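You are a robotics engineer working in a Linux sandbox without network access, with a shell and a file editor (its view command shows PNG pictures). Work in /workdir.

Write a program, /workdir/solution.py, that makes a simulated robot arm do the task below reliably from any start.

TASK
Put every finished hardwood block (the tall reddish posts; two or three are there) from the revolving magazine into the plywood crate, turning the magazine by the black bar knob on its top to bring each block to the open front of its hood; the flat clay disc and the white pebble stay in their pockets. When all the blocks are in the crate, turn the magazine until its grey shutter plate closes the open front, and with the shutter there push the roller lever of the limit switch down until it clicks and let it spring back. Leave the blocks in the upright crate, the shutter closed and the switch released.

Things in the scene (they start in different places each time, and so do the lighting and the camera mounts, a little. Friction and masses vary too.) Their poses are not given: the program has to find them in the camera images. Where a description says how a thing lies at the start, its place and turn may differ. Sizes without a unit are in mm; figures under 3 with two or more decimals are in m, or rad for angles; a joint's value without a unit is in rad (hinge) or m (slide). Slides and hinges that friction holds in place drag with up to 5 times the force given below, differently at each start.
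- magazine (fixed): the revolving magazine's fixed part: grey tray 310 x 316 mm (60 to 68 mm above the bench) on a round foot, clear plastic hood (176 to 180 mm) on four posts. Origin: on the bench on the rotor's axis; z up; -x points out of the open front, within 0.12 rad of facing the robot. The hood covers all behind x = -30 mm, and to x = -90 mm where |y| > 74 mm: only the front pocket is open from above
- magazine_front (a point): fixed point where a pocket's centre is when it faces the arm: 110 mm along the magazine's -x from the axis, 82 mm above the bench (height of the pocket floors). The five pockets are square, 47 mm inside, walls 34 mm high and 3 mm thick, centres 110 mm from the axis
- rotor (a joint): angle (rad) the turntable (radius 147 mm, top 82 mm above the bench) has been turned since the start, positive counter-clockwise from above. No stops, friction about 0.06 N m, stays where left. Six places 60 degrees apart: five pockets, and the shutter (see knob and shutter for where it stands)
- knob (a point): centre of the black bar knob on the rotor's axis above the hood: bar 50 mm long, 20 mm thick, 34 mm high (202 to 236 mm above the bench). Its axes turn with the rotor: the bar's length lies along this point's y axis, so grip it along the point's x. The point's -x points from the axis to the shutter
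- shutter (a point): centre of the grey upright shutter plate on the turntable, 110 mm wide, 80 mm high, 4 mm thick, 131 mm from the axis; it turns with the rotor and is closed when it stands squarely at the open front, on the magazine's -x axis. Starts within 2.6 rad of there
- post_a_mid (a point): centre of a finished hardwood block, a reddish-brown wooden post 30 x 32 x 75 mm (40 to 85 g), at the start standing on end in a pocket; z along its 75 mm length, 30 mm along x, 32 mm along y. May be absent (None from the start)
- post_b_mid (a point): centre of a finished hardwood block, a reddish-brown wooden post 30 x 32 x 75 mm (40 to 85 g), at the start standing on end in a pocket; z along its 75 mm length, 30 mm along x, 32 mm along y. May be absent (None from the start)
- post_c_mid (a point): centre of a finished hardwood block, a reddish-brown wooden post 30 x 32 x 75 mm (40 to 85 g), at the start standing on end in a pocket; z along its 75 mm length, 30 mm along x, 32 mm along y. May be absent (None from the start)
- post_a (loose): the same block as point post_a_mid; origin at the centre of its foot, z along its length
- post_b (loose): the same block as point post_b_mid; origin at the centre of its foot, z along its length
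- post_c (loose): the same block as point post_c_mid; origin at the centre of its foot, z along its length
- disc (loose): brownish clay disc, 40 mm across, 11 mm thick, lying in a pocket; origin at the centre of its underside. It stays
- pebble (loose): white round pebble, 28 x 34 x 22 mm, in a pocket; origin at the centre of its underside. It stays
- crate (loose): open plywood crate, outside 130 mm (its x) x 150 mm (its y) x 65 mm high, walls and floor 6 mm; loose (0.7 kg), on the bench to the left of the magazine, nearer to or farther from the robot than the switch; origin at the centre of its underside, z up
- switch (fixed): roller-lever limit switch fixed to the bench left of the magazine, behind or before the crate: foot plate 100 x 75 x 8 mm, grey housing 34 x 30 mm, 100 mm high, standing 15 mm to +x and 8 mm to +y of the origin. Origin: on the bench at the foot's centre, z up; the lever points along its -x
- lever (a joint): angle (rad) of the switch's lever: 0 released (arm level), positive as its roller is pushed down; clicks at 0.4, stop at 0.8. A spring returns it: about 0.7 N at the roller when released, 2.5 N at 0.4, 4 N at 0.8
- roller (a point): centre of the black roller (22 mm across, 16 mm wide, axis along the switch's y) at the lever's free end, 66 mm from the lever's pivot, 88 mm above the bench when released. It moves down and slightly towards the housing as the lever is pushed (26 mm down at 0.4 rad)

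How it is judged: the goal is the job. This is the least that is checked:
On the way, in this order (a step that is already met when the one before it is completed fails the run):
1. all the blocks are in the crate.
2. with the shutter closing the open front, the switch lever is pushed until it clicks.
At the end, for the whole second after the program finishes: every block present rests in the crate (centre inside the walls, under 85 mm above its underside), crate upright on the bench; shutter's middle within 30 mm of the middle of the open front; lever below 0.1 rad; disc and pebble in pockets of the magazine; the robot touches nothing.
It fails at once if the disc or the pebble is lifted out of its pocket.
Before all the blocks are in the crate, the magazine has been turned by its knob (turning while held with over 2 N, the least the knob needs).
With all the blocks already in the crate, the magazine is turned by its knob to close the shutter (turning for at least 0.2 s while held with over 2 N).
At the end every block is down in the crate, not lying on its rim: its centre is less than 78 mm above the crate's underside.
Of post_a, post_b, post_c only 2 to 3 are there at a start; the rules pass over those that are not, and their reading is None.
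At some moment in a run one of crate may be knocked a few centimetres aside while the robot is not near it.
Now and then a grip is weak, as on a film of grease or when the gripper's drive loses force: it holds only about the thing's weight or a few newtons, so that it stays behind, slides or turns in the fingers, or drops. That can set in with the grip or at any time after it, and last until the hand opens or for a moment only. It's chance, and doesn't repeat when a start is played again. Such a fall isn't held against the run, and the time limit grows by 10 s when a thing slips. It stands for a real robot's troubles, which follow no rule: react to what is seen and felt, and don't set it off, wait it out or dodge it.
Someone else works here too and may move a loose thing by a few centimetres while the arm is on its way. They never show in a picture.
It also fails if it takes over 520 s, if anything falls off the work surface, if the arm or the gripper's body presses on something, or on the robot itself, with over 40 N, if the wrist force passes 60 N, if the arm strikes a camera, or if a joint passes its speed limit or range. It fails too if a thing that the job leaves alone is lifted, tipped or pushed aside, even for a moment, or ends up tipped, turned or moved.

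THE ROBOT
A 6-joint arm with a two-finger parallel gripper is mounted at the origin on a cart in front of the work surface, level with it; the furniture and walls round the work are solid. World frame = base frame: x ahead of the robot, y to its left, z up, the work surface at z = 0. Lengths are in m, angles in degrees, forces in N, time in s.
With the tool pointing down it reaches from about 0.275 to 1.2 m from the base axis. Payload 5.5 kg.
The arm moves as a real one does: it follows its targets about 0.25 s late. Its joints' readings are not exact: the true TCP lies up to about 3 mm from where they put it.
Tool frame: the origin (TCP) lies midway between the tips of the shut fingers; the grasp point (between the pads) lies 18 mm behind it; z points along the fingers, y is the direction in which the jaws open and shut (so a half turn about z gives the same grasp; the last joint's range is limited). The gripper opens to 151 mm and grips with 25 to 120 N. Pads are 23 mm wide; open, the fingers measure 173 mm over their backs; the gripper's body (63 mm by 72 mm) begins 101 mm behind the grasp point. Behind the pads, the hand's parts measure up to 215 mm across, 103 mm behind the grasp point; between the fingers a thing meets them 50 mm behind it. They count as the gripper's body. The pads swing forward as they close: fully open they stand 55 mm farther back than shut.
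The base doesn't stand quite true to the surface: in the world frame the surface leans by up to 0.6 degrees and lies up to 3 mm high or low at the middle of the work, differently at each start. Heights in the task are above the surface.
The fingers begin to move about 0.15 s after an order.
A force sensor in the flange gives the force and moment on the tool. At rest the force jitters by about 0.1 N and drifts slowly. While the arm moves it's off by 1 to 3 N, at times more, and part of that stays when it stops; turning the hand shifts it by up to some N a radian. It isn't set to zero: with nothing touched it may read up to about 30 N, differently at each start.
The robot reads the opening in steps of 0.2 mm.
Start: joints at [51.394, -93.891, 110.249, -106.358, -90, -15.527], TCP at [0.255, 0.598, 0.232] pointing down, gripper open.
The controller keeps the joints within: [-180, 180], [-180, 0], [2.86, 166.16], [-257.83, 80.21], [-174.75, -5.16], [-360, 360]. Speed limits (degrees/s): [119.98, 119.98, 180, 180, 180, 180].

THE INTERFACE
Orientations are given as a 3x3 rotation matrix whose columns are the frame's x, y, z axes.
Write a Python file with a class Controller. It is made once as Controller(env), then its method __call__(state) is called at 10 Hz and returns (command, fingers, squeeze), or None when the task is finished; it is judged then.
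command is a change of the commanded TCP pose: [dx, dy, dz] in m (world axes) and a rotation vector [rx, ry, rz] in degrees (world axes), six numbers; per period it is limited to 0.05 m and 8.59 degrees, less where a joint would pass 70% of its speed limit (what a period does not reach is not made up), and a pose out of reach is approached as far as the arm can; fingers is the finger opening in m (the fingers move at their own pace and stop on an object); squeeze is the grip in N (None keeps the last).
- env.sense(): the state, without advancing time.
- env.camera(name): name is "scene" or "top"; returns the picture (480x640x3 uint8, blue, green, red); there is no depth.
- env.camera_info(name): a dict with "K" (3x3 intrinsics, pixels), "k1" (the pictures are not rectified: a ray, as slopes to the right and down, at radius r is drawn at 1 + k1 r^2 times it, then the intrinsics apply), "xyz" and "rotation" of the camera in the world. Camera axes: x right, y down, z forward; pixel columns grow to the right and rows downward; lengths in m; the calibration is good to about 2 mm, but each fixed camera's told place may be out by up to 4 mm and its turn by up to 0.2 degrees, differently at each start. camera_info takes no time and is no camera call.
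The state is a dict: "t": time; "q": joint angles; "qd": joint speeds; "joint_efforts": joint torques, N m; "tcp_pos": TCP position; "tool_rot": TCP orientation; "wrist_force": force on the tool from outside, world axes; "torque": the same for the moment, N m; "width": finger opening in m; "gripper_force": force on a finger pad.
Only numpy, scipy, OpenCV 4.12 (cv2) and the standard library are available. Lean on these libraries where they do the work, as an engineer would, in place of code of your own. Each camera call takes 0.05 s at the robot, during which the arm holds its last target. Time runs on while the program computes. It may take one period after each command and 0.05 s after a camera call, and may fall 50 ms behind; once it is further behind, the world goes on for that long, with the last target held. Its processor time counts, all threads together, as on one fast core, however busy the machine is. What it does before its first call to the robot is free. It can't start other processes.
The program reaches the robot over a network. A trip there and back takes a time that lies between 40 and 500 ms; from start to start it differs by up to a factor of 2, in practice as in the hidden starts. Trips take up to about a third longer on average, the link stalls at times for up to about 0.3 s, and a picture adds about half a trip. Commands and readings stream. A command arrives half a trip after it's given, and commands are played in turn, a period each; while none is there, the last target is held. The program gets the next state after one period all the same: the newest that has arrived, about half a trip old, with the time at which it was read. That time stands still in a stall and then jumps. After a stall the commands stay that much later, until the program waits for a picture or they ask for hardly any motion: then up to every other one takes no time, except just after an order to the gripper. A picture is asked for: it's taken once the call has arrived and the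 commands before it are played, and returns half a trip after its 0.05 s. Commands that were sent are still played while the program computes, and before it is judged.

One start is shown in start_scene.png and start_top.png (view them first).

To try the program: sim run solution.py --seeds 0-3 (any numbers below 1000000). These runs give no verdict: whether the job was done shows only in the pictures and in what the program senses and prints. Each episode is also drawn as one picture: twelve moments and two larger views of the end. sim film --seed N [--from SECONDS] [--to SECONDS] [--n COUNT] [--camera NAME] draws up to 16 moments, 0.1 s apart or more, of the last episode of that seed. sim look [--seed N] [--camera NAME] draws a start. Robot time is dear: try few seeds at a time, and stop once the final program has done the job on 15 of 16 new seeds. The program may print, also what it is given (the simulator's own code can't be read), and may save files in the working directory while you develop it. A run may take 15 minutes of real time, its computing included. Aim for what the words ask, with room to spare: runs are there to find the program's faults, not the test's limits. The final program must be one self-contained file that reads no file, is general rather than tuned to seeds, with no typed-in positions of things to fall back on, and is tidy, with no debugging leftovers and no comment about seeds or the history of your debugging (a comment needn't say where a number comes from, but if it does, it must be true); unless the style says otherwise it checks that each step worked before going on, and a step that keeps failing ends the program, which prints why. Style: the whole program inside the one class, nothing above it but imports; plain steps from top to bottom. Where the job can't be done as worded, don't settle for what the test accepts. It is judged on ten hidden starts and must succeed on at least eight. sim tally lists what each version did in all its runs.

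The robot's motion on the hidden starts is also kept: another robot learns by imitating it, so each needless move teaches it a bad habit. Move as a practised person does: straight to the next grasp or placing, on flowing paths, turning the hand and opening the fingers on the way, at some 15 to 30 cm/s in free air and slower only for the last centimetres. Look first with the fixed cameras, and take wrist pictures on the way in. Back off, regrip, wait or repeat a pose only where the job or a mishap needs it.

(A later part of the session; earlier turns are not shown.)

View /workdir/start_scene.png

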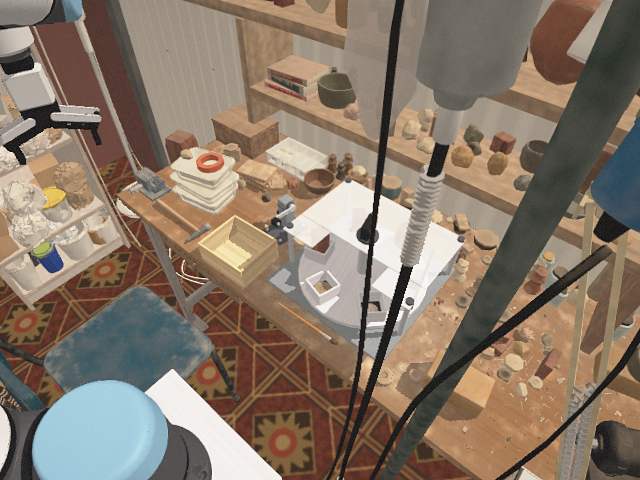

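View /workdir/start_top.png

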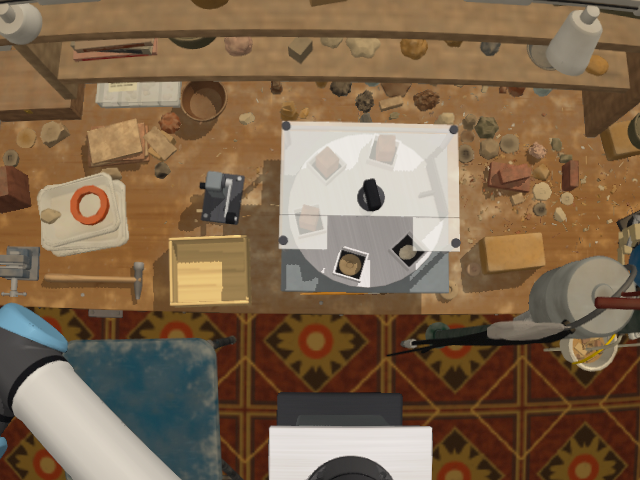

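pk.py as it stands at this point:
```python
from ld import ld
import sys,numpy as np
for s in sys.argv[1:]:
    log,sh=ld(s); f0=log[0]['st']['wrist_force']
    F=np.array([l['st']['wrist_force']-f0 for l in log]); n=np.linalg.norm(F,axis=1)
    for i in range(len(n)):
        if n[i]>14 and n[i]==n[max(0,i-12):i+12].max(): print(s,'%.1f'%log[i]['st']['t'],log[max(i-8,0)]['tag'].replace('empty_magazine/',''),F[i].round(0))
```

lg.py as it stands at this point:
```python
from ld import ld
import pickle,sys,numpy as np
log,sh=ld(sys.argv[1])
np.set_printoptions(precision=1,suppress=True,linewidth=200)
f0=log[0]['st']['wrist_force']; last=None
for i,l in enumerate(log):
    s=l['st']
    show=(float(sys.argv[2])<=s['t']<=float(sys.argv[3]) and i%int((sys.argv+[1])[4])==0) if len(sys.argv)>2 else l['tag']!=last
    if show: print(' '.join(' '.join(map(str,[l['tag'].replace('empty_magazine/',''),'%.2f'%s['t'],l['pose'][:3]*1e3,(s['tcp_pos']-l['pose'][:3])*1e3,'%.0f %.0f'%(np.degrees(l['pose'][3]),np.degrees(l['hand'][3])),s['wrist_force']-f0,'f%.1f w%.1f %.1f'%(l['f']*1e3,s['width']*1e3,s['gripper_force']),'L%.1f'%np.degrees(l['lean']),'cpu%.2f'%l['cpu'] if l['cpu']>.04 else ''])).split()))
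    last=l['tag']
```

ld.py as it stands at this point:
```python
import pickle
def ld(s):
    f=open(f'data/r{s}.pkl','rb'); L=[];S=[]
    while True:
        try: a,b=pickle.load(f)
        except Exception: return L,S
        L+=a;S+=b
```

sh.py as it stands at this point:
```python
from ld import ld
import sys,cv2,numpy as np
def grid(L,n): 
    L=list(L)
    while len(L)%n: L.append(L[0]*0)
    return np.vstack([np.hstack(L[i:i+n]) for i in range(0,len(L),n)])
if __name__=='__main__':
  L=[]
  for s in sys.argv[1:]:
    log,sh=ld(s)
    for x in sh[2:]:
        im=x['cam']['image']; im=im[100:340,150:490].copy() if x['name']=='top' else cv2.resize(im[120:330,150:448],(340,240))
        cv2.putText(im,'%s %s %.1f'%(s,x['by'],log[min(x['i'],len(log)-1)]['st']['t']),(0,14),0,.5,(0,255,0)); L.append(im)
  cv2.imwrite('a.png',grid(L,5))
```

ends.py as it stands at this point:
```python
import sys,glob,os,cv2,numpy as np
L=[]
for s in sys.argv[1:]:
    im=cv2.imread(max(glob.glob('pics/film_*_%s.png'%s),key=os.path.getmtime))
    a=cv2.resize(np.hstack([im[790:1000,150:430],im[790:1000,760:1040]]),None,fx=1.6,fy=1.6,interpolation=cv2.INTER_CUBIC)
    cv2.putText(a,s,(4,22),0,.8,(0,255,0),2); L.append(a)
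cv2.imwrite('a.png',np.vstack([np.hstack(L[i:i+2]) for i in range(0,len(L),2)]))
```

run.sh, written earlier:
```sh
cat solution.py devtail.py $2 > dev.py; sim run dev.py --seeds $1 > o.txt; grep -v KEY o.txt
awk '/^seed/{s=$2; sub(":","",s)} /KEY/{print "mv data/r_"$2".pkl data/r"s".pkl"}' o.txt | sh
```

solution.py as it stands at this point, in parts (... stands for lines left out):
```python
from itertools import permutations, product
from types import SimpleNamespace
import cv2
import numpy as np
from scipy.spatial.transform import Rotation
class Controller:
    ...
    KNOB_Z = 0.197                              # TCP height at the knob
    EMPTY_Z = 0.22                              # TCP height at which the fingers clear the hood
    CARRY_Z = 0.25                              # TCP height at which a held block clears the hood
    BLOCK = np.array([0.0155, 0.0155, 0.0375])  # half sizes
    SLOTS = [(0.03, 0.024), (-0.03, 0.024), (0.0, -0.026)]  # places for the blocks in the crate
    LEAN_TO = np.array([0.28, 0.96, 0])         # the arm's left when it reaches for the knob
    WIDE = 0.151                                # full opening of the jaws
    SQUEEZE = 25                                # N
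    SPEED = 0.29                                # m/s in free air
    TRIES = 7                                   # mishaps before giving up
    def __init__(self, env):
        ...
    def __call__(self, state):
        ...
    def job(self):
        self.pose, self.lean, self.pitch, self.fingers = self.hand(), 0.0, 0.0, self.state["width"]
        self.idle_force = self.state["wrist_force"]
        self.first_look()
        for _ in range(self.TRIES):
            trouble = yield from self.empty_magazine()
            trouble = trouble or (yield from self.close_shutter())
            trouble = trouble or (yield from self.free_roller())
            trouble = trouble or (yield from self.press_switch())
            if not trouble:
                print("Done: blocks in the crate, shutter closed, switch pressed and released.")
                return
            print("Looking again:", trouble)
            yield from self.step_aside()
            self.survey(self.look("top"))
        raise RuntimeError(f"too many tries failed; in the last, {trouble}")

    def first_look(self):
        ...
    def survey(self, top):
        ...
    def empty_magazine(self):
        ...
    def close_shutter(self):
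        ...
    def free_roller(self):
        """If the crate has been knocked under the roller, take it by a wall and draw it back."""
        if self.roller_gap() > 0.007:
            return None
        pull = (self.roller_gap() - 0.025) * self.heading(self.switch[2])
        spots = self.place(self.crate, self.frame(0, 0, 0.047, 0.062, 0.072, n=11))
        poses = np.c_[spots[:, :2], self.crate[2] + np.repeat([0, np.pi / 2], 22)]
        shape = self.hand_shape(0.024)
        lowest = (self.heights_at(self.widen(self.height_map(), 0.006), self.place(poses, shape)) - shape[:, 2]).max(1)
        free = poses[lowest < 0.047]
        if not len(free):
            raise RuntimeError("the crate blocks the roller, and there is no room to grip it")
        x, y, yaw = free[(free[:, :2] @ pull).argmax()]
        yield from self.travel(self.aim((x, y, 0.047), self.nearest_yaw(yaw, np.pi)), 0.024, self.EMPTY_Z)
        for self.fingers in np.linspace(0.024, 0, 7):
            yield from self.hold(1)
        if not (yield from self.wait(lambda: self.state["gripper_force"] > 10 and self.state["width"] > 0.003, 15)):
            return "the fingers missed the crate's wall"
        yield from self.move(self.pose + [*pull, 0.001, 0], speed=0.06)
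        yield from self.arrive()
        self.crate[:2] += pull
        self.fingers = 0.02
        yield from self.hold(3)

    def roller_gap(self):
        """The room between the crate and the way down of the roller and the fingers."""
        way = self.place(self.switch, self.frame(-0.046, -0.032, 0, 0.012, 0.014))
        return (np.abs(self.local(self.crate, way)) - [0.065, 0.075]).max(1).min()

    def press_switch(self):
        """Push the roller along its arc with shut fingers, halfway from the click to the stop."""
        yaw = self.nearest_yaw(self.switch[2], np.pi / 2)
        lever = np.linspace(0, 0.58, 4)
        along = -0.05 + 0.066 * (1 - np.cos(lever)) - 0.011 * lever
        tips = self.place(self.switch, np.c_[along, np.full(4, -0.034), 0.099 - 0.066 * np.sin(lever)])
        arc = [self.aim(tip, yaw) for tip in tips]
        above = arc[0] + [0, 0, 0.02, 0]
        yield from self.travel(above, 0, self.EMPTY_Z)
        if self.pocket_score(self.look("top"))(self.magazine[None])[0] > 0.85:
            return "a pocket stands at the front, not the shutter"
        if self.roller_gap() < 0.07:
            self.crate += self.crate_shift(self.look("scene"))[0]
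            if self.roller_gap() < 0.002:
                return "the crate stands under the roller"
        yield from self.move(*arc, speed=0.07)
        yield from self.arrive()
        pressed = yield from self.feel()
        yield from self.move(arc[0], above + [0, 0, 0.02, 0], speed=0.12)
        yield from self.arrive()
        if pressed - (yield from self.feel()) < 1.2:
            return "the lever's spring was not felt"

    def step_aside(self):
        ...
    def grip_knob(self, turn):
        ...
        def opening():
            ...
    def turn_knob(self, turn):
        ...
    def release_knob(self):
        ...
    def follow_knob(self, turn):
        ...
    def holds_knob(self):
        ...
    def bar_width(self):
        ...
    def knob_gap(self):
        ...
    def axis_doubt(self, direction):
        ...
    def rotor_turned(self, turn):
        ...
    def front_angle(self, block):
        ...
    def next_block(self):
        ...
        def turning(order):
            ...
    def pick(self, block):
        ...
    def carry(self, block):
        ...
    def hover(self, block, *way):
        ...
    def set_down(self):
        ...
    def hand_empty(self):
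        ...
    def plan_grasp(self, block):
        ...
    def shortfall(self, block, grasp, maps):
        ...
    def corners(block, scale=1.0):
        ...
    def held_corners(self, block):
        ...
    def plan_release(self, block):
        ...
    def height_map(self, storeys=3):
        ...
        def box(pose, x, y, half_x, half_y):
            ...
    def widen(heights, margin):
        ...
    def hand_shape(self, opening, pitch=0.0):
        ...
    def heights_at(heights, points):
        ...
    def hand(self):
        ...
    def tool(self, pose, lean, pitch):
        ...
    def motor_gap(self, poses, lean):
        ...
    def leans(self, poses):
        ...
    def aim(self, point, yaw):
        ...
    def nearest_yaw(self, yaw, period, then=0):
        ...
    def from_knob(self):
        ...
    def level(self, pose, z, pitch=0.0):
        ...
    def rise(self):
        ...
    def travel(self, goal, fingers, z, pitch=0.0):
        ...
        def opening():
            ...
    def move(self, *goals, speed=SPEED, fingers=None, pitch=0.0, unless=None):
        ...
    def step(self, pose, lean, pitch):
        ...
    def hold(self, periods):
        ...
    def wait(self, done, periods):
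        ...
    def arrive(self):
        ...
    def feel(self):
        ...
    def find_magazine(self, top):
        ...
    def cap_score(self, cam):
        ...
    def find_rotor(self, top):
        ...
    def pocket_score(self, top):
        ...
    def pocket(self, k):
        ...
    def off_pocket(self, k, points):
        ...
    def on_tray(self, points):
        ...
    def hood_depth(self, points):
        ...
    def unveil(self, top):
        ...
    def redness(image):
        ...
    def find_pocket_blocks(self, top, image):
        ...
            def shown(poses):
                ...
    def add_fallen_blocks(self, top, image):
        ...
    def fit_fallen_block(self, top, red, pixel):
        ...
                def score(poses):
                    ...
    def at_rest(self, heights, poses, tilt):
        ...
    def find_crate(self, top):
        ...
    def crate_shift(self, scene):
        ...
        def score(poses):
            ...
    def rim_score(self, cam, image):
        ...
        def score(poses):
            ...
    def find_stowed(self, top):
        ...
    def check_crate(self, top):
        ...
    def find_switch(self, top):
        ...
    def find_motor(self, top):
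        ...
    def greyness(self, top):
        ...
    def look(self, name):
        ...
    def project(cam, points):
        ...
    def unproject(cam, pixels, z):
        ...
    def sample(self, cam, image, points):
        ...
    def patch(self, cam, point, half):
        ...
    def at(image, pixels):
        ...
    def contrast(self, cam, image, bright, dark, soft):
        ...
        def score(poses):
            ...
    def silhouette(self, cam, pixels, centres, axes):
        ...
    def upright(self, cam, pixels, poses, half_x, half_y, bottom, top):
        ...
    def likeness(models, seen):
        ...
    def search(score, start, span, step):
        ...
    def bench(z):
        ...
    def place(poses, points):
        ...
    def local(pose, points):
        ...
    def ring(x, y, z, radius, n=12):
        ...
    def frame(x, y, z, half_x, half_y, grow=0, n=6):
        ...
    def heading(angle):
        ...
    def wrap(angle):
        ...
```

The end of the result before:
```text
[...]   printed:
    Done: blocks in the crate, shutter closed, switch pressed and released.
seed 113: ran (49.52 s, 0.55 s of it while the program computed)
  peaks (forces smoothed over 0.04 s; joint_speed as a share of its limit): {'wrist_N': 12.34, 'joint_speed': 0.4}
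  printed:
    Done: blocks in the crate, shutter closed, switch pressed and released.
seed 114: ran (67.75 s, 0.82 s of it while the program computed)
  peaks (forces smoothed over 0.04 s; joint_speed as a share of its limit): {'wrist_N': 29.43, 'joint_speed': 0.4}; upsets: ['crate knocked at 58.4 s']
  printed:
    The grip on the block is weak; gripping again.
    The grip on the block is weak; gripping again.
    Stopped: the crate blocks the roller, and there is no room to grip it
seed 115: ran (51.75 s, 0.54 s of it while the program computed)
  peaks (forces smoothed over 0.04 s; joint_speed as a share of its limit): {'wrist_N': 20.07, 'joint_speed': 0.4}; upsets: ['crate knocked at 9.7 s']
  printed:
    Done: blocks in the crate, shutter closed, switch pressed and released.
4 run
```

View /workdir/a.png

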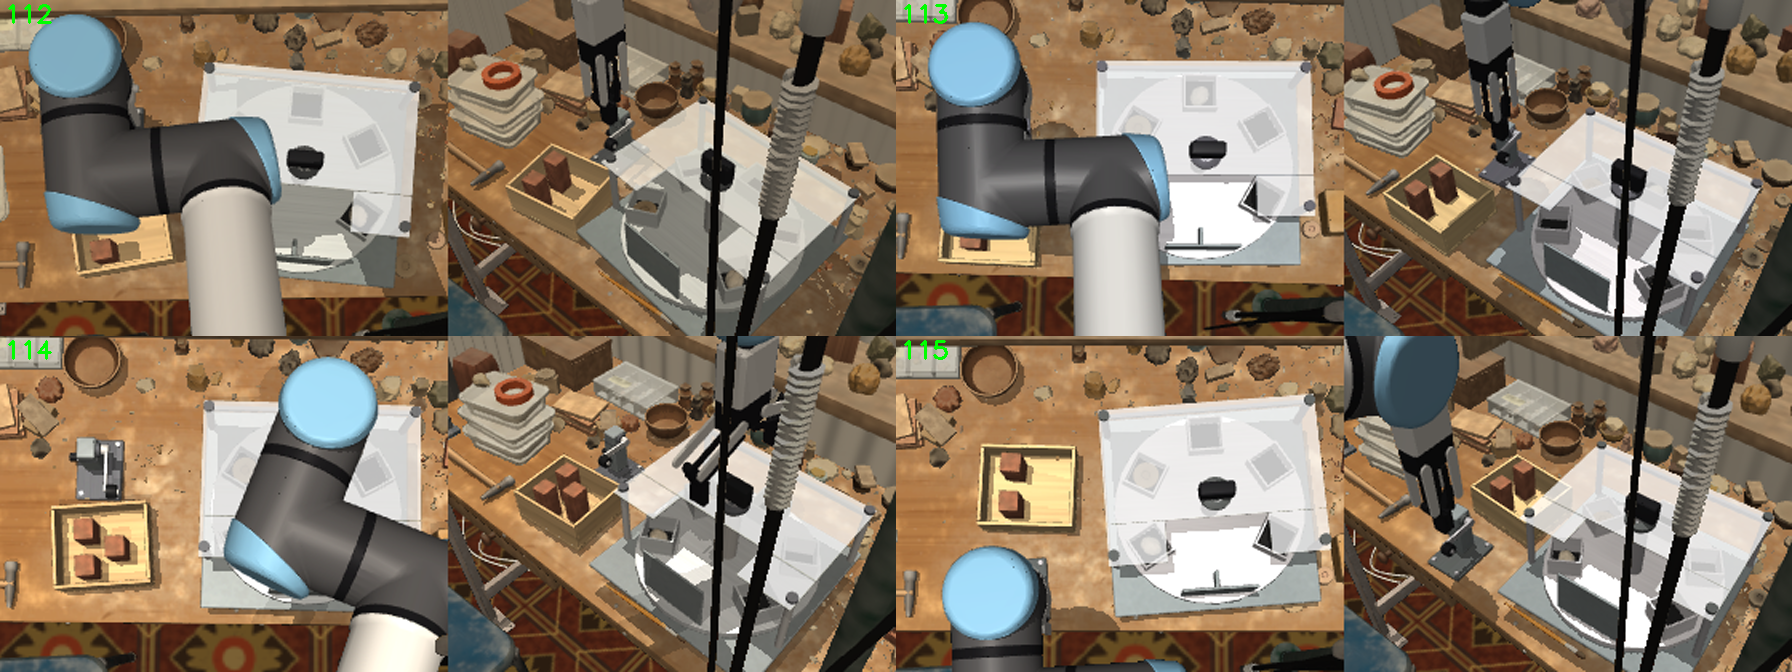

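```bash
cd /workdir && sh run.sh 114; python3 pk.py 114; python3 lg.py 114 | grep -E "^pick|^carry/hover"; grep -h -o "upsets.*" o.txt; sim tally | grep -i -E "weak|slip" | head
```

```text
seed 114: ran (63.48 s, 0.63 s of it while the program computed)
  peaks (forces smoothed over 0.04 s; joint_speed as a share of its limit): {'wrist_N': 29.51, 'joint_speed': 0.4}; upsets: ['crate knocked at 55.1 s']
  printed:
    Stopped: the crate blocks the roller, and there is no room to grip it
    felt-seen [ 4.9 -1.8] felt-top [7.3 1.4] maxlean 4.0 n 3
seed 114 drawn, picture: /workdir/pics/film_92_114.png
1 run
114 9.1 grip_knob/follow_knob [ 20. -17. -15.]
114 26.5 turn_knob/follow_knob [-10.  12.  10.]
pick/travel/move 11.44 [541. -47.4 197.4] [ 1.4 -0.9 -0. ] 28 29 [-1.1 -1.7 -0.3] f151.0 w28.6 0.0 L3.4 cpu0.10
pick/hold 13.31 [432.6 -45.5 123. ] [29.1 -1.7 70.3] -34 -17 [-4.4 -3.7 0.1] f52.0 w103.3 0.0 L0.0
pick/wait/hold 14.22 [432.6 -45.5 123. ] [ 0. -0.1 1.8] -34 -34 [-5.1 -3.7 -0.2] f0.0 w48.5 0.0 L0.0 cpu0.11
carry/hover/move 15.39 [432.6 -45.5 126.3] [ 0.2 -0. -3.1] -34 -34 [-5.3 -2.9 2.4] f0.0 w29.1 25.6 L0.0 cpu0.05
pick/travel/move 27.72 [539.2 -45.2 197.1] [ 3. -0.9 -0.1] -31 -31 [-4.6 -3.3 -0.6] f151.0 w29.1 0.0 L3.1 cpu0.10
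pick/hold 29.02 [434.4 -44.4 123. ] [44.3 -2. 72.3] -16 -22 [-5.4 -3.1 0.3] f52.0 w145.5 0.0 L0.0
pick/wait/hold 29.95 [434.4 -44.4 123. ] [ 0. -0.1 1.4] -16 -16 [-3.8 -3.9 -0.5] f0.0 w48.3 0.0 L0.0 cpu0.10
carry/hover/move 31.14 [434.4 -44.4 126.3] [ 0.2 -0.1 -3. ] -16 -16 [-3.9 -3.6 2.6] f0.0 w29.1 26.0 L0.0 cpu0.05
pick/travel/move 43.06 [543.1 -45.7 197.3] [ 1.2 -1. -0. ] -92 -91 [-8.1 -0.6 -0.3] f151.0 w28.4 0.0 L3.0 cpu0.11
pick/hold 45.27 [434.6 -44. 123. ] [20.9 -1.2 67.2] -169 -154 [-6.6 3.3 0.6] f52.0 w114.3 0.0 L0.0
pick/wait/hold 46.17 [434.6 -44. 123. ] [ 0. -0. 1.4] -169 -169 [-6.2 3.5 -0.4] f0.0 w48.3 0.0 L0.0 cpu0.10
carry/hover/move 47.24 [434.6 -44. 126.3] [ 0.2 -0.1 -3.1] -169 -169 [-6.1 4.2 2.7] f0.0 w31.2 26.0 L0.0 cpu0.05
upsets: ['crate knocked at 55.1 s']
```

```bash
cd /workdir && cat > fr.py <<'E'
from ld import ld
import sys,cv2,numpy as np
from types import SimpleNamespace as NS
from solution import Controller
for s in '114 36 104 105 100 102 0 1 2 3 4 5 6 8 9 10 11 12 13 15 24 25'.split():
  log,sh=ld(s)
  x=[x for x in sh[2:] if x['name']=='top' and x['by']!='press_switch'][-1]
  c=Controller(None); c.in_crate=c.taken=0; c.__dict__.update(x['vars']); top=NS(**x['cam']); top.image=top.image.astype(np.float32)
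  c.check_crate(top); out=[]
  for z,o,m in [(.047,.024,.006),(.05,.024,.006),(.05,.024,.002),(.05,.018,.006),(.05,.018,.002)]:
    spots = c.place(c.crate, c.frame(0, 0, 0, 0.062, 0.072, n=21))
    poses = np.c_[spots[:, :2], c.crate[2] + np.repeat([0, np.pi / 2], 42)]
    shape = c.hand_shape(o)
    low = (c.heights_at(c.widen(c.height_map(), m), c.place(poses, shape)) - shape[:, 2]).max(1)
    out.append((low<z).reshape(4,-1).sum(1))
  print(s,'%.3f'%c.roller_gap(),*out)
E
python3 fr.py
```

```text
114 0.004 [0 1 0 0] [ 3 15  0  6] [17 17  0  7] [15 15  0  7] [17 17  0  7]
36 -0.010 [0 0 1 6] [0 3 1 7] [ 3 12  2  8] [0 6 1 7] [17 15  2  8]
104 0.086 [ 0 15  6  0] [ 0 15  7  0] [ 9 17  8  0] [ 0 15  7  0] [17 17  8  0]
105 0.004 [ 0 15  4  6] [ 0 15  5  7] [10 17  7  8] [ 8 15  5  7] [11 17  7  8]
100 0.186 [0 6 0 6] [ 2 15  6  7] [17 17  7  8] [ 9 15  7  7] [17 17  7  8]
102 0.065 [0 0 6 6] [1 5 7 7] [17  8  9  8] [9 5 7 7] [17  9  9  8]
0 0.115 [0 0 6 6] [0 0 7 7] [4 0 8 8] [0 0 7 7] [17  0  8  8]
1 0.020 [ 0 15  0  6] [ 0 15  0  7] [11 17  0  8] [ 7 15  0  7] [17 17  0  8]
2 0.130 [ 0 15  6  6] [ 0 15  8  7] [ 0 17 10  8] [ 0 15  8  7] [ 7 17  9  8]
3 0.081 [0 0 1 0] [0 5 7 0] [11 17  8  0] [ 2 15  7  0] [17 17  8  1]
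4 0.021 [0 8 1 6] [1 8 1 7] [17 17  1  8] [15 13  0  7] [17 17  1  8]
5 0.195 [0 0 0 6] [0 0 9 7] [8 0 9 9] [6 0 9 7] [17  0 11  9]
6 0.121 [ 0 15  6  6] [ 0 15  8  8] [ 0 17  8  8] [ 0 15  8  8] [ 3 17  8  9]
8 0.141 [0 5 0 0] [ 5 15  2 17] [17 17 18 18] [ 8 15 17 17] [17 17 18 18]
9 0.077 [0 0 0 0] [10  0 12  1] [15  0 14  3] [10  0 12  1] [17  0 13  2]
10 0.018 [10  0  0  0] [15  0  0  1] [17  3  1  2] [15  0  0  1] [17  5  1  2]
11 0.057 [ 0 15  5  5] [ 2 15  6  7] [14 17  8  7] [ 8 15  6  7] [17 17  7  8]
12 0.003 [ 0 15  3  6] [ 0 15  4  8] [ 2 17  5  9] [ 0 15  4  8] [17 17  5 18]
13 0.119 [0 0 0 6] [1 0 7 7] [17  0  8  9] [15  0  7  7] [17  0  9  9]
15 0.105 [ 0 15  6  7] [ 0 15  8 17] [ 2 17  8 18] [ 1 15  8 17] [17 17  8 18]
24 0.087 [0 0 0 6] [0 0 9 8] [11  0 10 10] [1 0 9 8] [14  0 10 10]
25 0.139 [0 0 0 5] [ 9 15  7  7] [17 17  8  7] [13 15  7  7] [17 17  8  7]
```

```bash
cd /workdir && python3 - <<'E'
s=open('solution.py').read()
def rep(a,b):
    global s
    assert s.count(a)==1,a
    s=s.replace(a,b)
a=s.index("        spots = self.place(self.crate, self.frame(0, 0, 0.047"); b=s.index("        x, y, yaw = free[")
s=s[:a]+'''        spots = self.place(self.crate, self.frame(0, 0, 0, 0.062, 0.072, n=21))
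        poses = np.c_[spots[:, :2], self.crate[2] + np.repeat([0, np.pi / 2], 42)]
        hands = self.place(poses, self.hand_shape(0.024) + [0, 0, 0.05])
        for margin in (0.006, 0.002):
            free = poses[(self.heights_at(self.widen(self.height_map(), margin), hands) < hands[..., 2]).all(1)]
            if len(free):
                break
        else:
            raise RuntimeError("the crate blocks the roller, and there is no room to grip it")
'''+s[b:]
rep("self.aim((x, y, 0.047)","self.aim((x, y, 0.05)")
open('solution.py','w').write(s)
E
sh run.sh 114; python3 pk.py 114; python3 lg.py 114 | tail -12; python3 sh.py 114
```

View /workdir/a.png

```text
seed 114: ran (76.38 s, 0.71 s of it while the program computed)
  peaks (forces smoothed over 0.04 s; joint_speed as a share of its limit): {'wrist_N': 29.43, 'joint_speed': 0.4}; upsets: ['crate knocked at 55.1 s']
  printed:
    Done: blocks in the crate, shutter closed, switch pressed and released.
    felt-seen [ 4.9 -1.8] felt-top [7.3 1.4] maxlean 4.0 n 3
seed 114 drawn, picture: /workdir/pics/film_93_114.png
1 run
114 9.2 grip_knob/follow_knob [ 20. -17. -14.]
114 26.4 turn_knob/follow_knob [-11.  11.  11.]
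free_roller/wait/hold 64.69 [430.4 246.7 50. ] [ 0. -0.1 4.5] 95 95 [-0.3 2.4 -0.5] f0.0 w24.0 0.0 L0.0
free_roller/move 65.28 [427.2 246.8 50.2] [ 3.3 -0. 0.1] 95 95 [-3.5 1.4 6.4] f0.0 w4.6 16.7 L0.0
free_roller/arrive/wait/hold 65.81 [408.9 246.9 51. ] [21.7 -0.2 -0.7] 95 95 [-4.4 1. 9.5] f0.0 w3.7 25.2 L0.0
free_roller/hold 66.60 [408.9 246.9 51. ] [ 1.9 -0.1 -0.4] 95 95 [ 0.8 2. -5.5] f20.0 w3.5 25.0 L0.0
press_switch/travel/move 66.88 [408.9 246.9 54.5] [ 0. -0.1 -3.8] 95 95 [ 1.4 2.2 -5.3] f20.0 w3.5 25.0 L0.0
press_switch/move 68.88 [570. 249.9 115.8] [-38.1 -0.4 95.5] 89 91 [-1.5 2.9 0.4] f0.0 w0.0 0.0 L0.0 cpu0.04
press_switch/arrive/wait/hold 71.49 [574.4 249.8 62.8] [-4.3 0.1 49.9] 89 89 [-0.3 1.7 0.4] f0.0 w0.0 0.0 L0.0
press_switch/feel/hold 72.32 [574.4 249.8 62.8] [-1. -0. 3.5] 89 89 [-1.5 0.9 1.9] f0.0 w-0.0 1.2 L0.0
press_switch/move 72.49 [574. 249.8 66.3] [ 0.1 -0. -2.3] 89 89 [-1.6 0.8 2.2] f0.0 w-0.0 1.3 L0.0
press_switch/arrive/wait/hold 73.41 [570. 249.9 139. ] [ 3.4 -0. -70.4] 89 90 [-1.3 2.2 0.8] f0.0 w-0.0 1.0 L0.0
press_switch/feel/hold 74.28 [570. 249.9 139. ] [ 0.2 0. -2.2] 89 89 [ 0.3 1.8 -0.2] f0.0 w0.0 0.0 L0.0
74.52 [570. 249.9 139. ] [ 0. -0. -0.4] 89 89 [-0.3 2.2 -0.4] f0.0 w0.0 0.0 L0.0
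```

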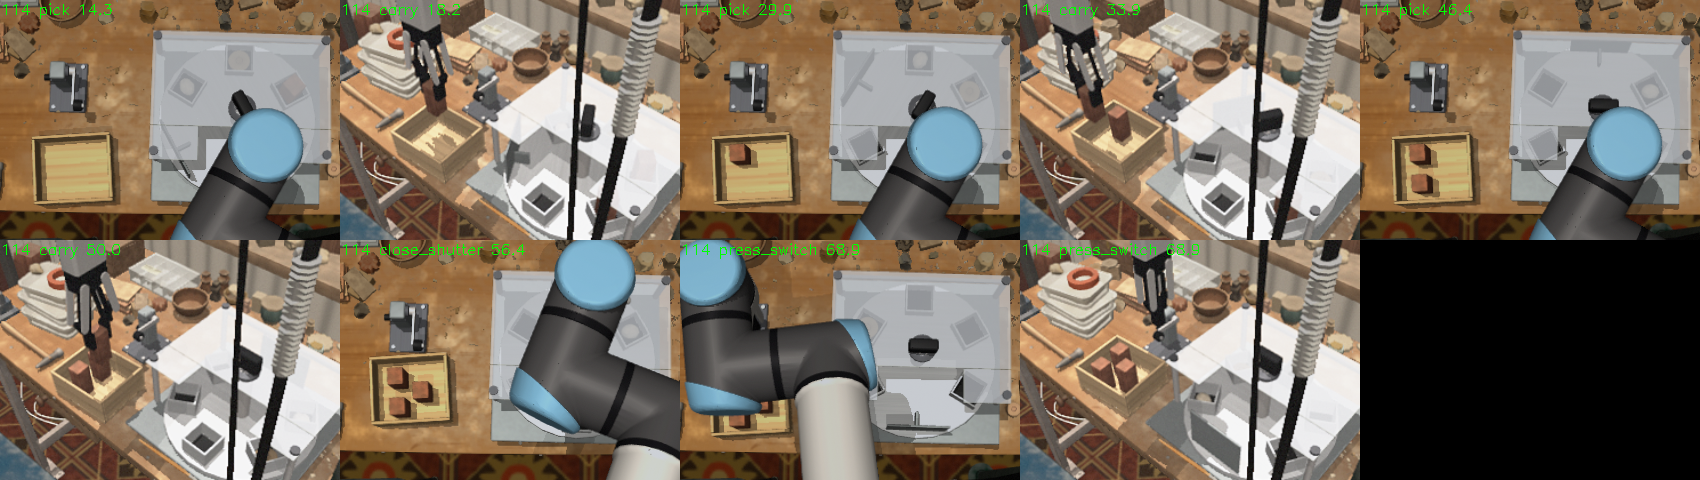

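```bash
cd /workdir && cat > pr.py <<'E'
from ld import ld
import numpy as np
for s in '114 36 104 105 100 102 2 11 12 13 15 24 25'.split():
    log,sh=ld(s); L=[l['st'] for l in log[-45:]]
    z=np.array([l['tcp_pos'][2] for l in L])*1e3; g=np.array([l['gripper_force'] for l in L]); f=np.array([l['wrist_force'][2] for l in L])
    t=g>.15
    print(s,'touch<=%.1f free>=%.1f min %.1f'%(z[t].max(),z[~t].min(),z.min()),'travel>=%.1f'%(z[t].max()-z.min()),'g %.2f..%.2f F %.1f'%(g[t][z[t].argmax()],g.max(),f[z.argmin()]-f[-1]))
E
python3 pr.py
```

```text
114 touch<=94.1 free>=93.5 min 63.0 travel>=31.1 g 0.27..1.36 F 3.1
36 touch<=89.9 free>=98.0 min 63.1 travel>=26.8 g 0.65..1.79 F 4.2
104 touch<=94.4 free>=100.4 min 63.2 travel>=31.2 g 0.25..1.89 F 4.7
105 touch<=99.4 free>=99.9 min 63.3 travel>=36.1 g 0.35..2.09 F 3.9
100 touch<=91.7 free>=98.0 min 63.1 travel>=28.6 g 0.55..1.73 F 4.1
102 touch<=92.8 free>=98.1 min 63.0 travel>=29.8 g 0.44..1.54 F 3.8
2 touch<=96.2 free>=98.0 min 63.2 travel>=33.1 g 0.42..1.86 F 4.5
11 touch<=93.0 free>=98.8 min 62.9 travel>=30.0 g 0.41..1.29 F 3.3
12 touch<=88.6 free>=99.9 min 63.2 travel>=25.5 g 0.65..1.81 F 4.0
13 touch<=96.2 free>=100.9 min 63.2 travel>=33.0 g 0.20..1.92 F 4.2
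15 touch<=90.8 free>=95.3 min 63.0 travel>=27.8 g 0.53..1.52 F 3.8
24 touch<=96.2 free>=97.1 min 63.3 travel>=33.0 g 0.46..2.11 F 5.5
25 touch<=97.1 free>=103.1 min 63.2 travel>=33.9 g 0.42..1.85 F 4.6
```

```bash
cd /workdir && sed -i 's/np.linspace(0, 0.58, 4)/np.linspace(0, 0.6, 4)/' solution.py; awk 'length>120' solution.py; python3 -m pyflakes solution.py 2>&1 | head -3; cp solution.py v_final4.py; sim run solution.py --seeds 116-119 | grep -v drawn; python3 ends.py 116 117 118 119
```

View /workdir/a.png

```text
seed 116: ran (51.88 s, 0.51 s of it while the program computed)
  peaks (forces smoothed over 0.04 s; joint_speed as a share of its limit): {'wrist_N': 17.12, 'joint_speed': 0.4}
  printed:
    Done: blocks in the crate, shutter closed, switch pressed and released.
seed 117: ran (57.6 s, 0.51 s of it while the program computed)
  peaks (forces smoothed over 0.04 s; joint_speed as a share of its limit): {'wrist_N': 24.18, 'joint_speed': 0.4}; upsets: ['crate was moved 29 mm at 4.2 s', 'crate knocked at 42.4 s']
  printed:
    Done: blocks in the crate, shutter closed, switch pressed and released.
seed 118: ran (66.49 s, 0.83 s of it while the program computed)
  peaks (forces smoothed over 0.04 s; joint_speed as a share of its limit): {'wrist_N': 24.53, 'joint_speed': 0.45}; upsets: ['crate was moved 15 mm at 9.6 s', 'crate knocked at 58.6 s']
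  printed:
    The crate has moved; following it.
    Done: blocks in the crate, shutter closed, switch pressed and released.
seed 119: ran (68.26 s, 0.75 s of it while the program computed)
  peaks (forces smoothed over 0.04 s; joint_speed as a share of its limit): {'wrist_N': 8.42, 'joint_speed': 0.54}; upsets: ['crate was moved 27 mm at 18.4 s', 'crate knocked at 33.1 s']
  printed:
    The crate has moved; following it.
    Done: blocks in the crate, shutter closed, switch pressed and released.
4 run
```

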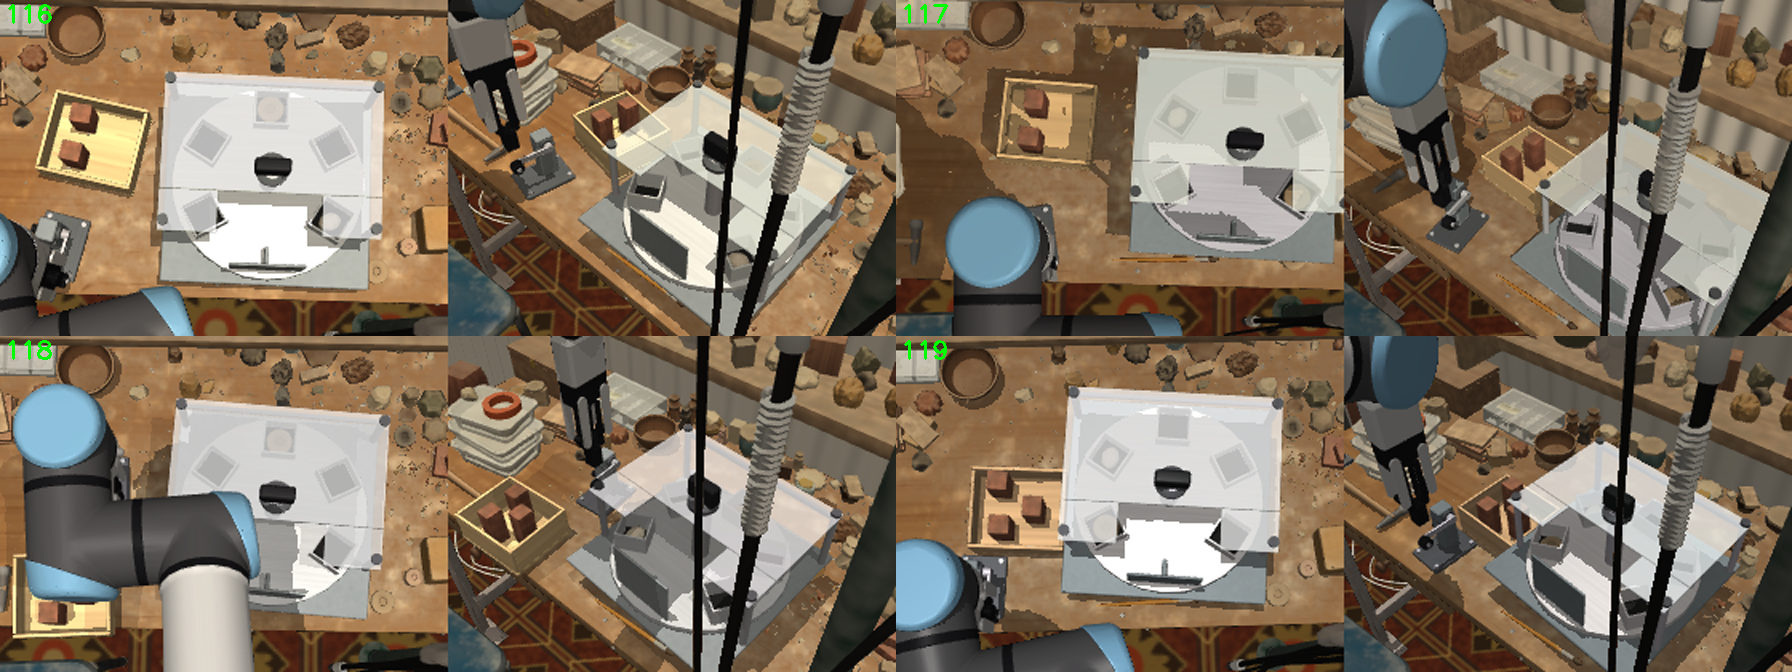

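```bash
cd /workdir && sim run solution.py --seeds 120-123 | grep -v drawn; python3 ends.py 120 121 122 123
```

View /workdir/a.png

```text
seed 120: ran (51.23 s, 0.53 s of it while the program computed)
  peaks (forces smoothed over 0.04 s; joint_speed as a share of its limit): {'wrist_N': 13.13, 'joint_speed': 0.4}
  printed:
    Done: blocks in the crate, shutter closed, switch pressed and released.
seed 121: ran (67.48 s, 0.78 s of it while the program computed)
  peaks (forces smoothed over 0.04 s; joint_speed as a share of its limit): {'wrist_N': 24.93, 'joint_speed': 0.56}; upsets: ['crate was moved 15 mm at 17.3 s', 'crate knocked at 39.3 s']
  printed:
    The crate has moved; following it.
    Done: blocks in the crate, shutter closed, switch pressed and released.
seed 122: ran (63.13 s, 0.87 s of it while the program computed)
  peaks (forces smoothed over 0.04 s; joint_speed as a share of its limit): {'wrist_N': 10.29, 'joint_speed': 0.56}; upsets: ['crate was moved 25 mm at 8.8 s', 'crate knocked at 50.3 s']
  printed:
    The crate has moved; following it.
    Done: blocks in the crate, shutter closed, switch pressed and released.
seed 123: ran (51.32 s, 0.53 s of it while the program computed)
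  peaks (forces smoothed over 0.04 s; joint_speed as a share of its limit): {'wrist_N': 11.52, 'joint_speed': 0.53}; upsets: ['crate was moved 18 mm at 2.5 s']
  printed:
    Done: blocks in the crate, shutter closed, switch pressed and released.
4 run
```

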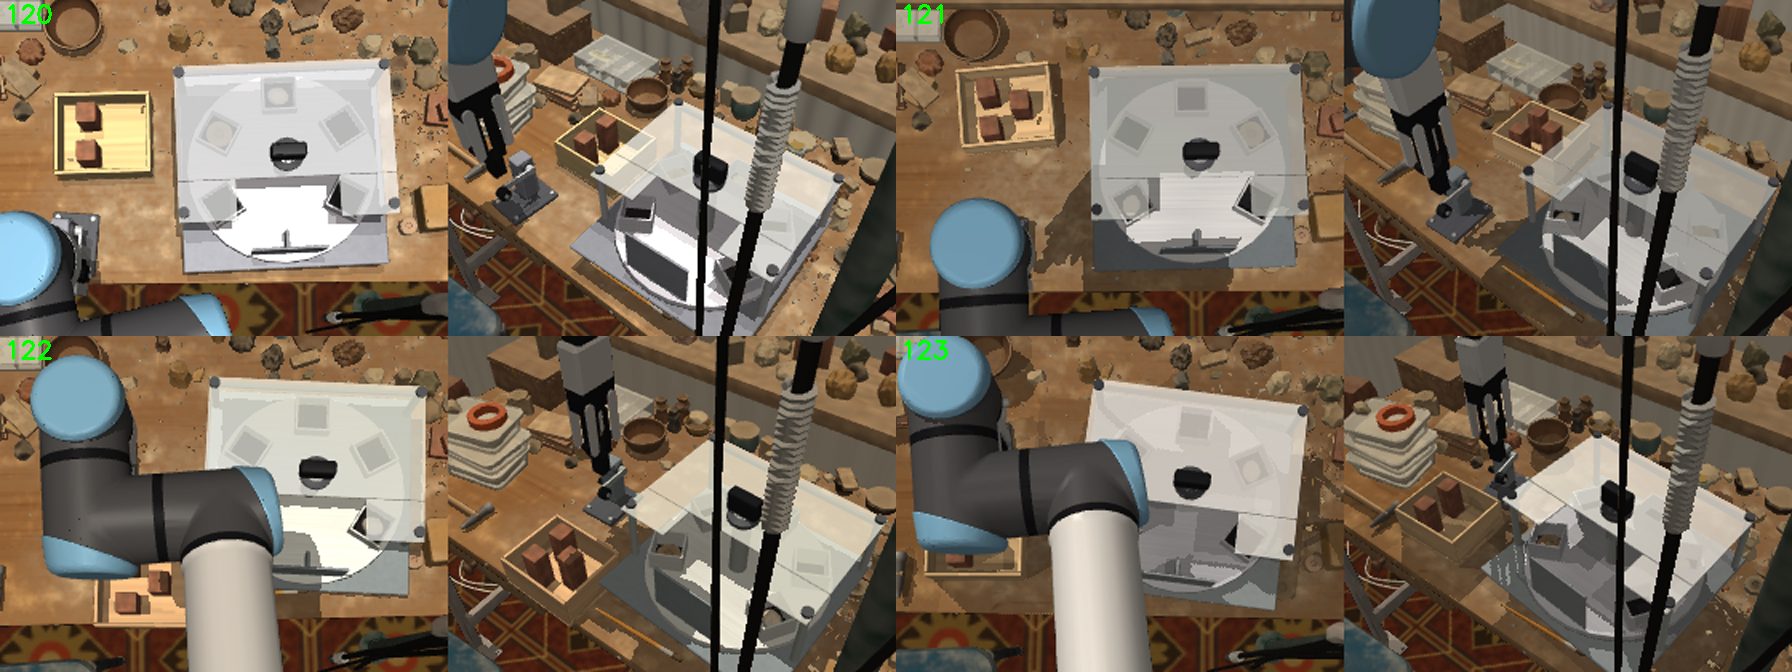

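```bash
cd /workdir && sim run solution.py --seeds 124-127 | grep -v drawn; python3 ends.py 124 125 126 127
```

View /workdir/a.png

```text
seed 124: ran (78.17 s, 0.85 s of it while the program computed)
  peaks (forces smoothed over 0.04 s; joint_speed as a share of its limit): {'wrist_N': 28.49, 'joint_speed': 0.4}; upsets: ['crate knocked at 48.9 s']
  printed:
    The crate has moved; following it.
    Done: blocks in the crate, shutter closed, switch pressed and released.
seed 125: stopped at 44.12 s: the force at the wrist passed 60 N (44.12 s, 0.51 s of it while the program computed)
  peaks (forces smoothed over 0.04 s; joint_speed as a share of its limit): {'wrist_N': 72.93, 'joint_speed': 0.5}; upsets: ['crate was moved 32 mm at 3.0 s']
seed 126: ran (65.53 s, 0.71 s of it while the program computed)
  peaks (forces smoothed over 0.04 s; joint_speed as a share of its limit): {'wrist_N': 8.9, 'joint_speed': 0.4}; upsets: ['crate knocked at 11.9 s', 'crate was moved 18 mm at 16.9 s']
  printed:
    The crate has moved; following it.
    Done: blocks in the crate, shutter closed, switch pressed and released.
seed 127: ran (67.08 s, 0.65 s of it while the program computed)
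  peaks (forces smoothed over 0.04 s; joint_speed as a share of its limit): {'wrist_N': 13.27, 'joint_speed': 0.4}; upsets: ['crate knocked at 55.9 s']
  printed:
    Done: blocks in the crate, shutter closed, switch pressed and released.
4 run
```

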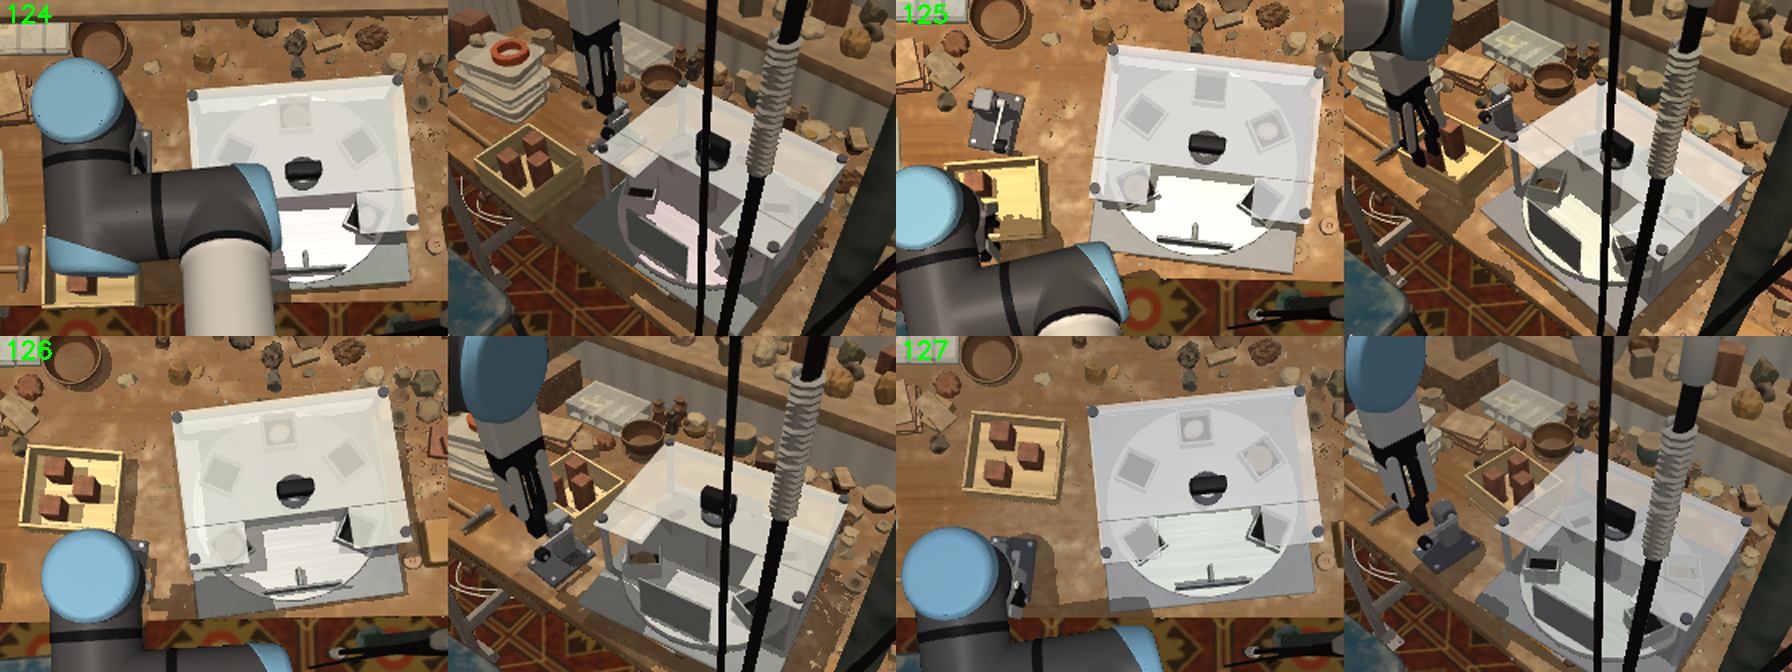

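```bash
cd /workdir && sh run.sh 125; python3 lg.py 125 40.5 45; sim film --seed 125 --from 43.2 --to 44.12 --n 4; cat > fr2.py <<'E'
from ld import ld
import sys,cv2,numpy as np
from types import SimpleNamespace as NS
from solution import Controller
log,sh=ld('125')
x=sh[-1]
c=Controller(None); c.__dict__.update(x['vars']); top=NS(**x['cam']); top.image=top.image.astype(np.float32)
c.check_crate(top); print(c.roller_gap(),c.crate,c.axis-c.magazine[:2],c.taken)
p=log[-1]['pose'].copy(); p[:2]-=c.axis-c.magazine[:2]; print(c.local(c.crate,p))
u,v=c.project(top,np.r_[c.crate[:2],.05]).astype(int); im=cv2.resize(x['cam']['image'][v-60:v+60,u-60:u+60],None,fx=7,fy=7)
def dots(P,col):
    for q in c.project(top,P): cv2.circle(im,tuple(np.round((q-[u-60,v-60])*7+3).astype(int)),1,col,-1)
dots(c.bench(.081)[c.stowed],(0,255,0)); h=c.place(p[[0,1,3]],c.hand_shape(.024))[:16]; h[:,2]=.081; dots(h,(255,0,0))
cv2.imwrite('a.png',im)
E
python3 fr2.py
```

View /workdir/a.png

```text
seed 125: stopped at 44.13 s: the force at the wrist passed 60 N (44.13 s, 0.62 s of it while the program computed)
  peaks (forces smoothed over 0.04 s; joint_speed as a share of its limit): {'wrist_N': 72.85, 'joint_speed': 0.5}; upsets: ['crate was moved 32 mm at 3.1 s']
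  printed:
seed 125 drawn, picture: /workdir/pics/film_106_125.png
1 run
close_shutter/turn_knob/follow_knob 40.54 [550.6 -35.4 197.2] [0. 0. 0.] -96 -78 [-4.9 -7.3 -0.7] f18.6 w19.2 26.7 L0.0
close_shutter/turn_knob/follow_knob 40.64 [550.6 -35.4 197.2] [0. 0. 0.] -96 -83 [-4.3 -6.6 -0.3] f18.6 w19.2 26.7 L0.0
close_shutter/turn_knob/follow_knob 40.72 [550.6 -35.4 197.2] [0. 0. 0.] -96 -87 [-4.9 -7.4 0.5] f18.6 w19.2 26.7 L0.0
close_shutter/turn_knob/follow_knob 40.83 [550.6 -35.4 197.2] [-0. 0. 0.] -96 -91 [-4.3 -7.1 -0.3] f18.6 w19.2 26.7 L0.0
close_shutter/turn_knob/release_knob/hold 40.93 [550.6 -35.4 197.2] [-0. 0. -0.] -96 -93 [-5.8 -6. -0.1] f151.0 w19.2 26.7 L0.0
close_shutter/turn_knob/release_knob/hold 41.04 [550.6 -35.4 197.2] [-0. 0. -0.] -96 -95 [-6. -6. -0.3] f151.0 w19.2 26.7 L0.0
close_shutter/turn_knob/release_knob/hold 41.14 [550.6 -35.4 197.2] [-0. 0. -0.] -96 -95 [-5.8 -6.6 0.3] f151.0 w19.2 26.7 L0.0
close_shutter/turn_knob/release_knob/hold 41.24 [550.6 -35.4 197.2] [-0. 0. -0.] -96 -96 [-5.8 -6.8 0.3] f151.0 w19.2 26.7 L0.0
close_shutter/turn_knob/release_knob/wait/hold 41.33 [550.6 -35.4 197.2] [ 0. 0. -0.] -96 -96 [-5.6 -6.6 0.4] f151.0 w19.2 26.7 L0.0
close_shutter/turn_knob/release_knob/wait/hold 41.45 [550.6 -35.4 197.2] [-0.1 0. -0.1] -96 -96 [-5.5 -6.2 -1.7] f151.0 w20.8 0.0 L0.0
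free_roller/travel/move 41.54 [549.3 -32.1 197.2] [ 1.3 -3.3 -0. ] -96 -96 [-5.1 -6.5 0.6] f151.0 w34.9 0.0 L0.0 cpu0.05
free_roller/travel/move 41.60 [545.6 -22.5 197.2] [ 5. -12.8 0. ] -95 -96 [-5.5 -6.6 0.2] f151.0 w44.1 0.0 L0.0
free_roller/travel/move 41.73 [539.3 -6.5 197.1] [ 11.3 -28.8 0.1] -95 -96 [-5.5 -6.2 0.7] f151.0 w65.6 0.0 L0.0
free_roller/travel/move 41.85 [530.5 15.9 197.1] [ 20.1 -51.2 0.1] -94 -96 [-5.3 -6.4 0.4] f151.0 w84.3 0.0 L0.0
free_roller/travel/move 41.93 [520.1 42.5 197.4] [ 30.5 -77.9 -0.2] -93 -96 [-5.4 -6.4 0.7] f151.0 w97.5 0.0 L0.0
free_roller/travel/move 42.03 [509.6 69.3 198.4] [ 40.8 -104.2 -1.2] -92 -96 [-5.5 -6.7 1. ] f24.0 w113.7 0.0 L0.0
free_roller/travel/move 42.12 [499.2 96. 200.1] [ 50.6 -129.1 -2.9] -91 -96 [-5.5 -6.2 0.2] f24.0 w126.6 0.0 L0.0
free_roller/travel/move 42.21 [488.7 122.7 202.3] [ 59.2 -151. -5.2] -90 -96 [-4.7 -7.5 -0.3] f24.0 w139.5 0.0 L0.0
free_roller/travel/move 42.28 [478.3 149.3 205.1] [ 67.1 -170.9 -7.9] -90 -95 [-4.7 -7.9 -0.9] f24.0 w147.8 0.0 L0.0
free_roller/travel/move 42.44 [467.9 176. 208. ] [ 68.4 -173. -10.7] -89 -95 [-4.8 -8.7 -0.1] f24.0 w150.8 0.0 L0.0
free_roller/travel/move 42.54 [457.4 202.6 210.9] [ 70.9 -178.2 -13.4] -88 -94 [-5.1 -7.7 1.3] f24.0 w150.8 0.0 L0.0
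free_roller/travel/move 42.64 [447. 229.3 212.4] [ 72.3 -180.9 -14.1] -87 -93 [-5.2 -6.6 -0.6] f24.0 w140.9 0.0 L0.0
free_roller/travel/move 42.72 [436.9 255.2 205.8] [ 75.3 -187.8 -6.8] -86 -92 [-4.9 -7. -1.6] f24.0 w130.7 0.0 L0.0
free_roller/travel/move 42.83 [429.2 274.7 186.7] [ 71.3 -177. 14.2] -85 -91 [-4.3 -8. 0.1] f24.0 w111.3 0.0 L0.0
free_roller/travel/move 42.90 [425.9 283.2 160. ] [ 67.9 -168. 42.3] -85 -91 [-4.8 -7.7 -1.1] f24.0 w98.2 0.0 L0.0
free_roller/travel/move 43.04 [425.3 284.6 134.2] [ 53.9 -132. 71.5] -85 -89 [-4. -7.2 0.2] f24.0 w72.5 0.0 L0.0
free_roller/travel/move 43.12 [425.3 284.6 111.9] [ 45.4 -109.9 96. ] -85 -89 [-5.1 -6.7 -0.8] f24.0 w59.1 0.0 L0.0
free_roller/travel/move 43.23 [425.3 284.6 93. ] [ 35.2 -83.4 116.2] -85 -88 [-4.3 -6.6 -1.3] f24.0 w43.2 0.0 L0.0
free_roller/travel/move 43.34 [425.3 284.6 77.5] [ 23.9 -54.5 128.1] -85 -87 [-4.4 -6. 1.2] f24.0 w24.9 0.0 L0.0
free_roller/travel/move 43.43 [425.3 284.6 65.5] [ 16.2 -35.1 130.6] -85 -86 [-4.4 -5.4 1.5] f24.0 w24.0 0.0 L0.0
free_roller/travel/move 43.52 [425.3 284.6 56.9] [ 10.4 -20.6 123.7] -85 -86 [-5.6 -6.8 1.4] f24.0 w24.0 0.0 L0.0
free_roller/travel/move 43.64 [425.3 284.6 52.3] [ 5.8 -9.5 103.8] -85 -85 [-5.7 -6.4 -0.4] f24.0 w24.0 0.0 L0.0
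free_roller/travel/move 43.74 [425.3 284.6 50. ] [ 3.6 -4.6 84.4] -85 -85 [-4.6 -6.5 -0.2] f24.0 w24.0 0.0 L0.0
free_roller/hold 43.84 [425.3 284.6 50. ] [ 2.3 -2.1 64. ] -85 -85 [-3.8 -6.8 -1.2] f24.0 w24.0 0.0 L0.0
free_roller/hold 43.93 [425.3 284.6 50. ] [ 1.6 -1. 47.5] -85 -85 [-4.4 -7.4 -0.4] f20.0 w24.0 0.0 L0.0
picture: /workdir/pics/part_3_125.png
0.0045474575651567595 [0.484      0.291      0.08920367] [ 0.00306401 -0.00081169] 1684
[-6.19858972e-02 -3.90162125e-05]
```

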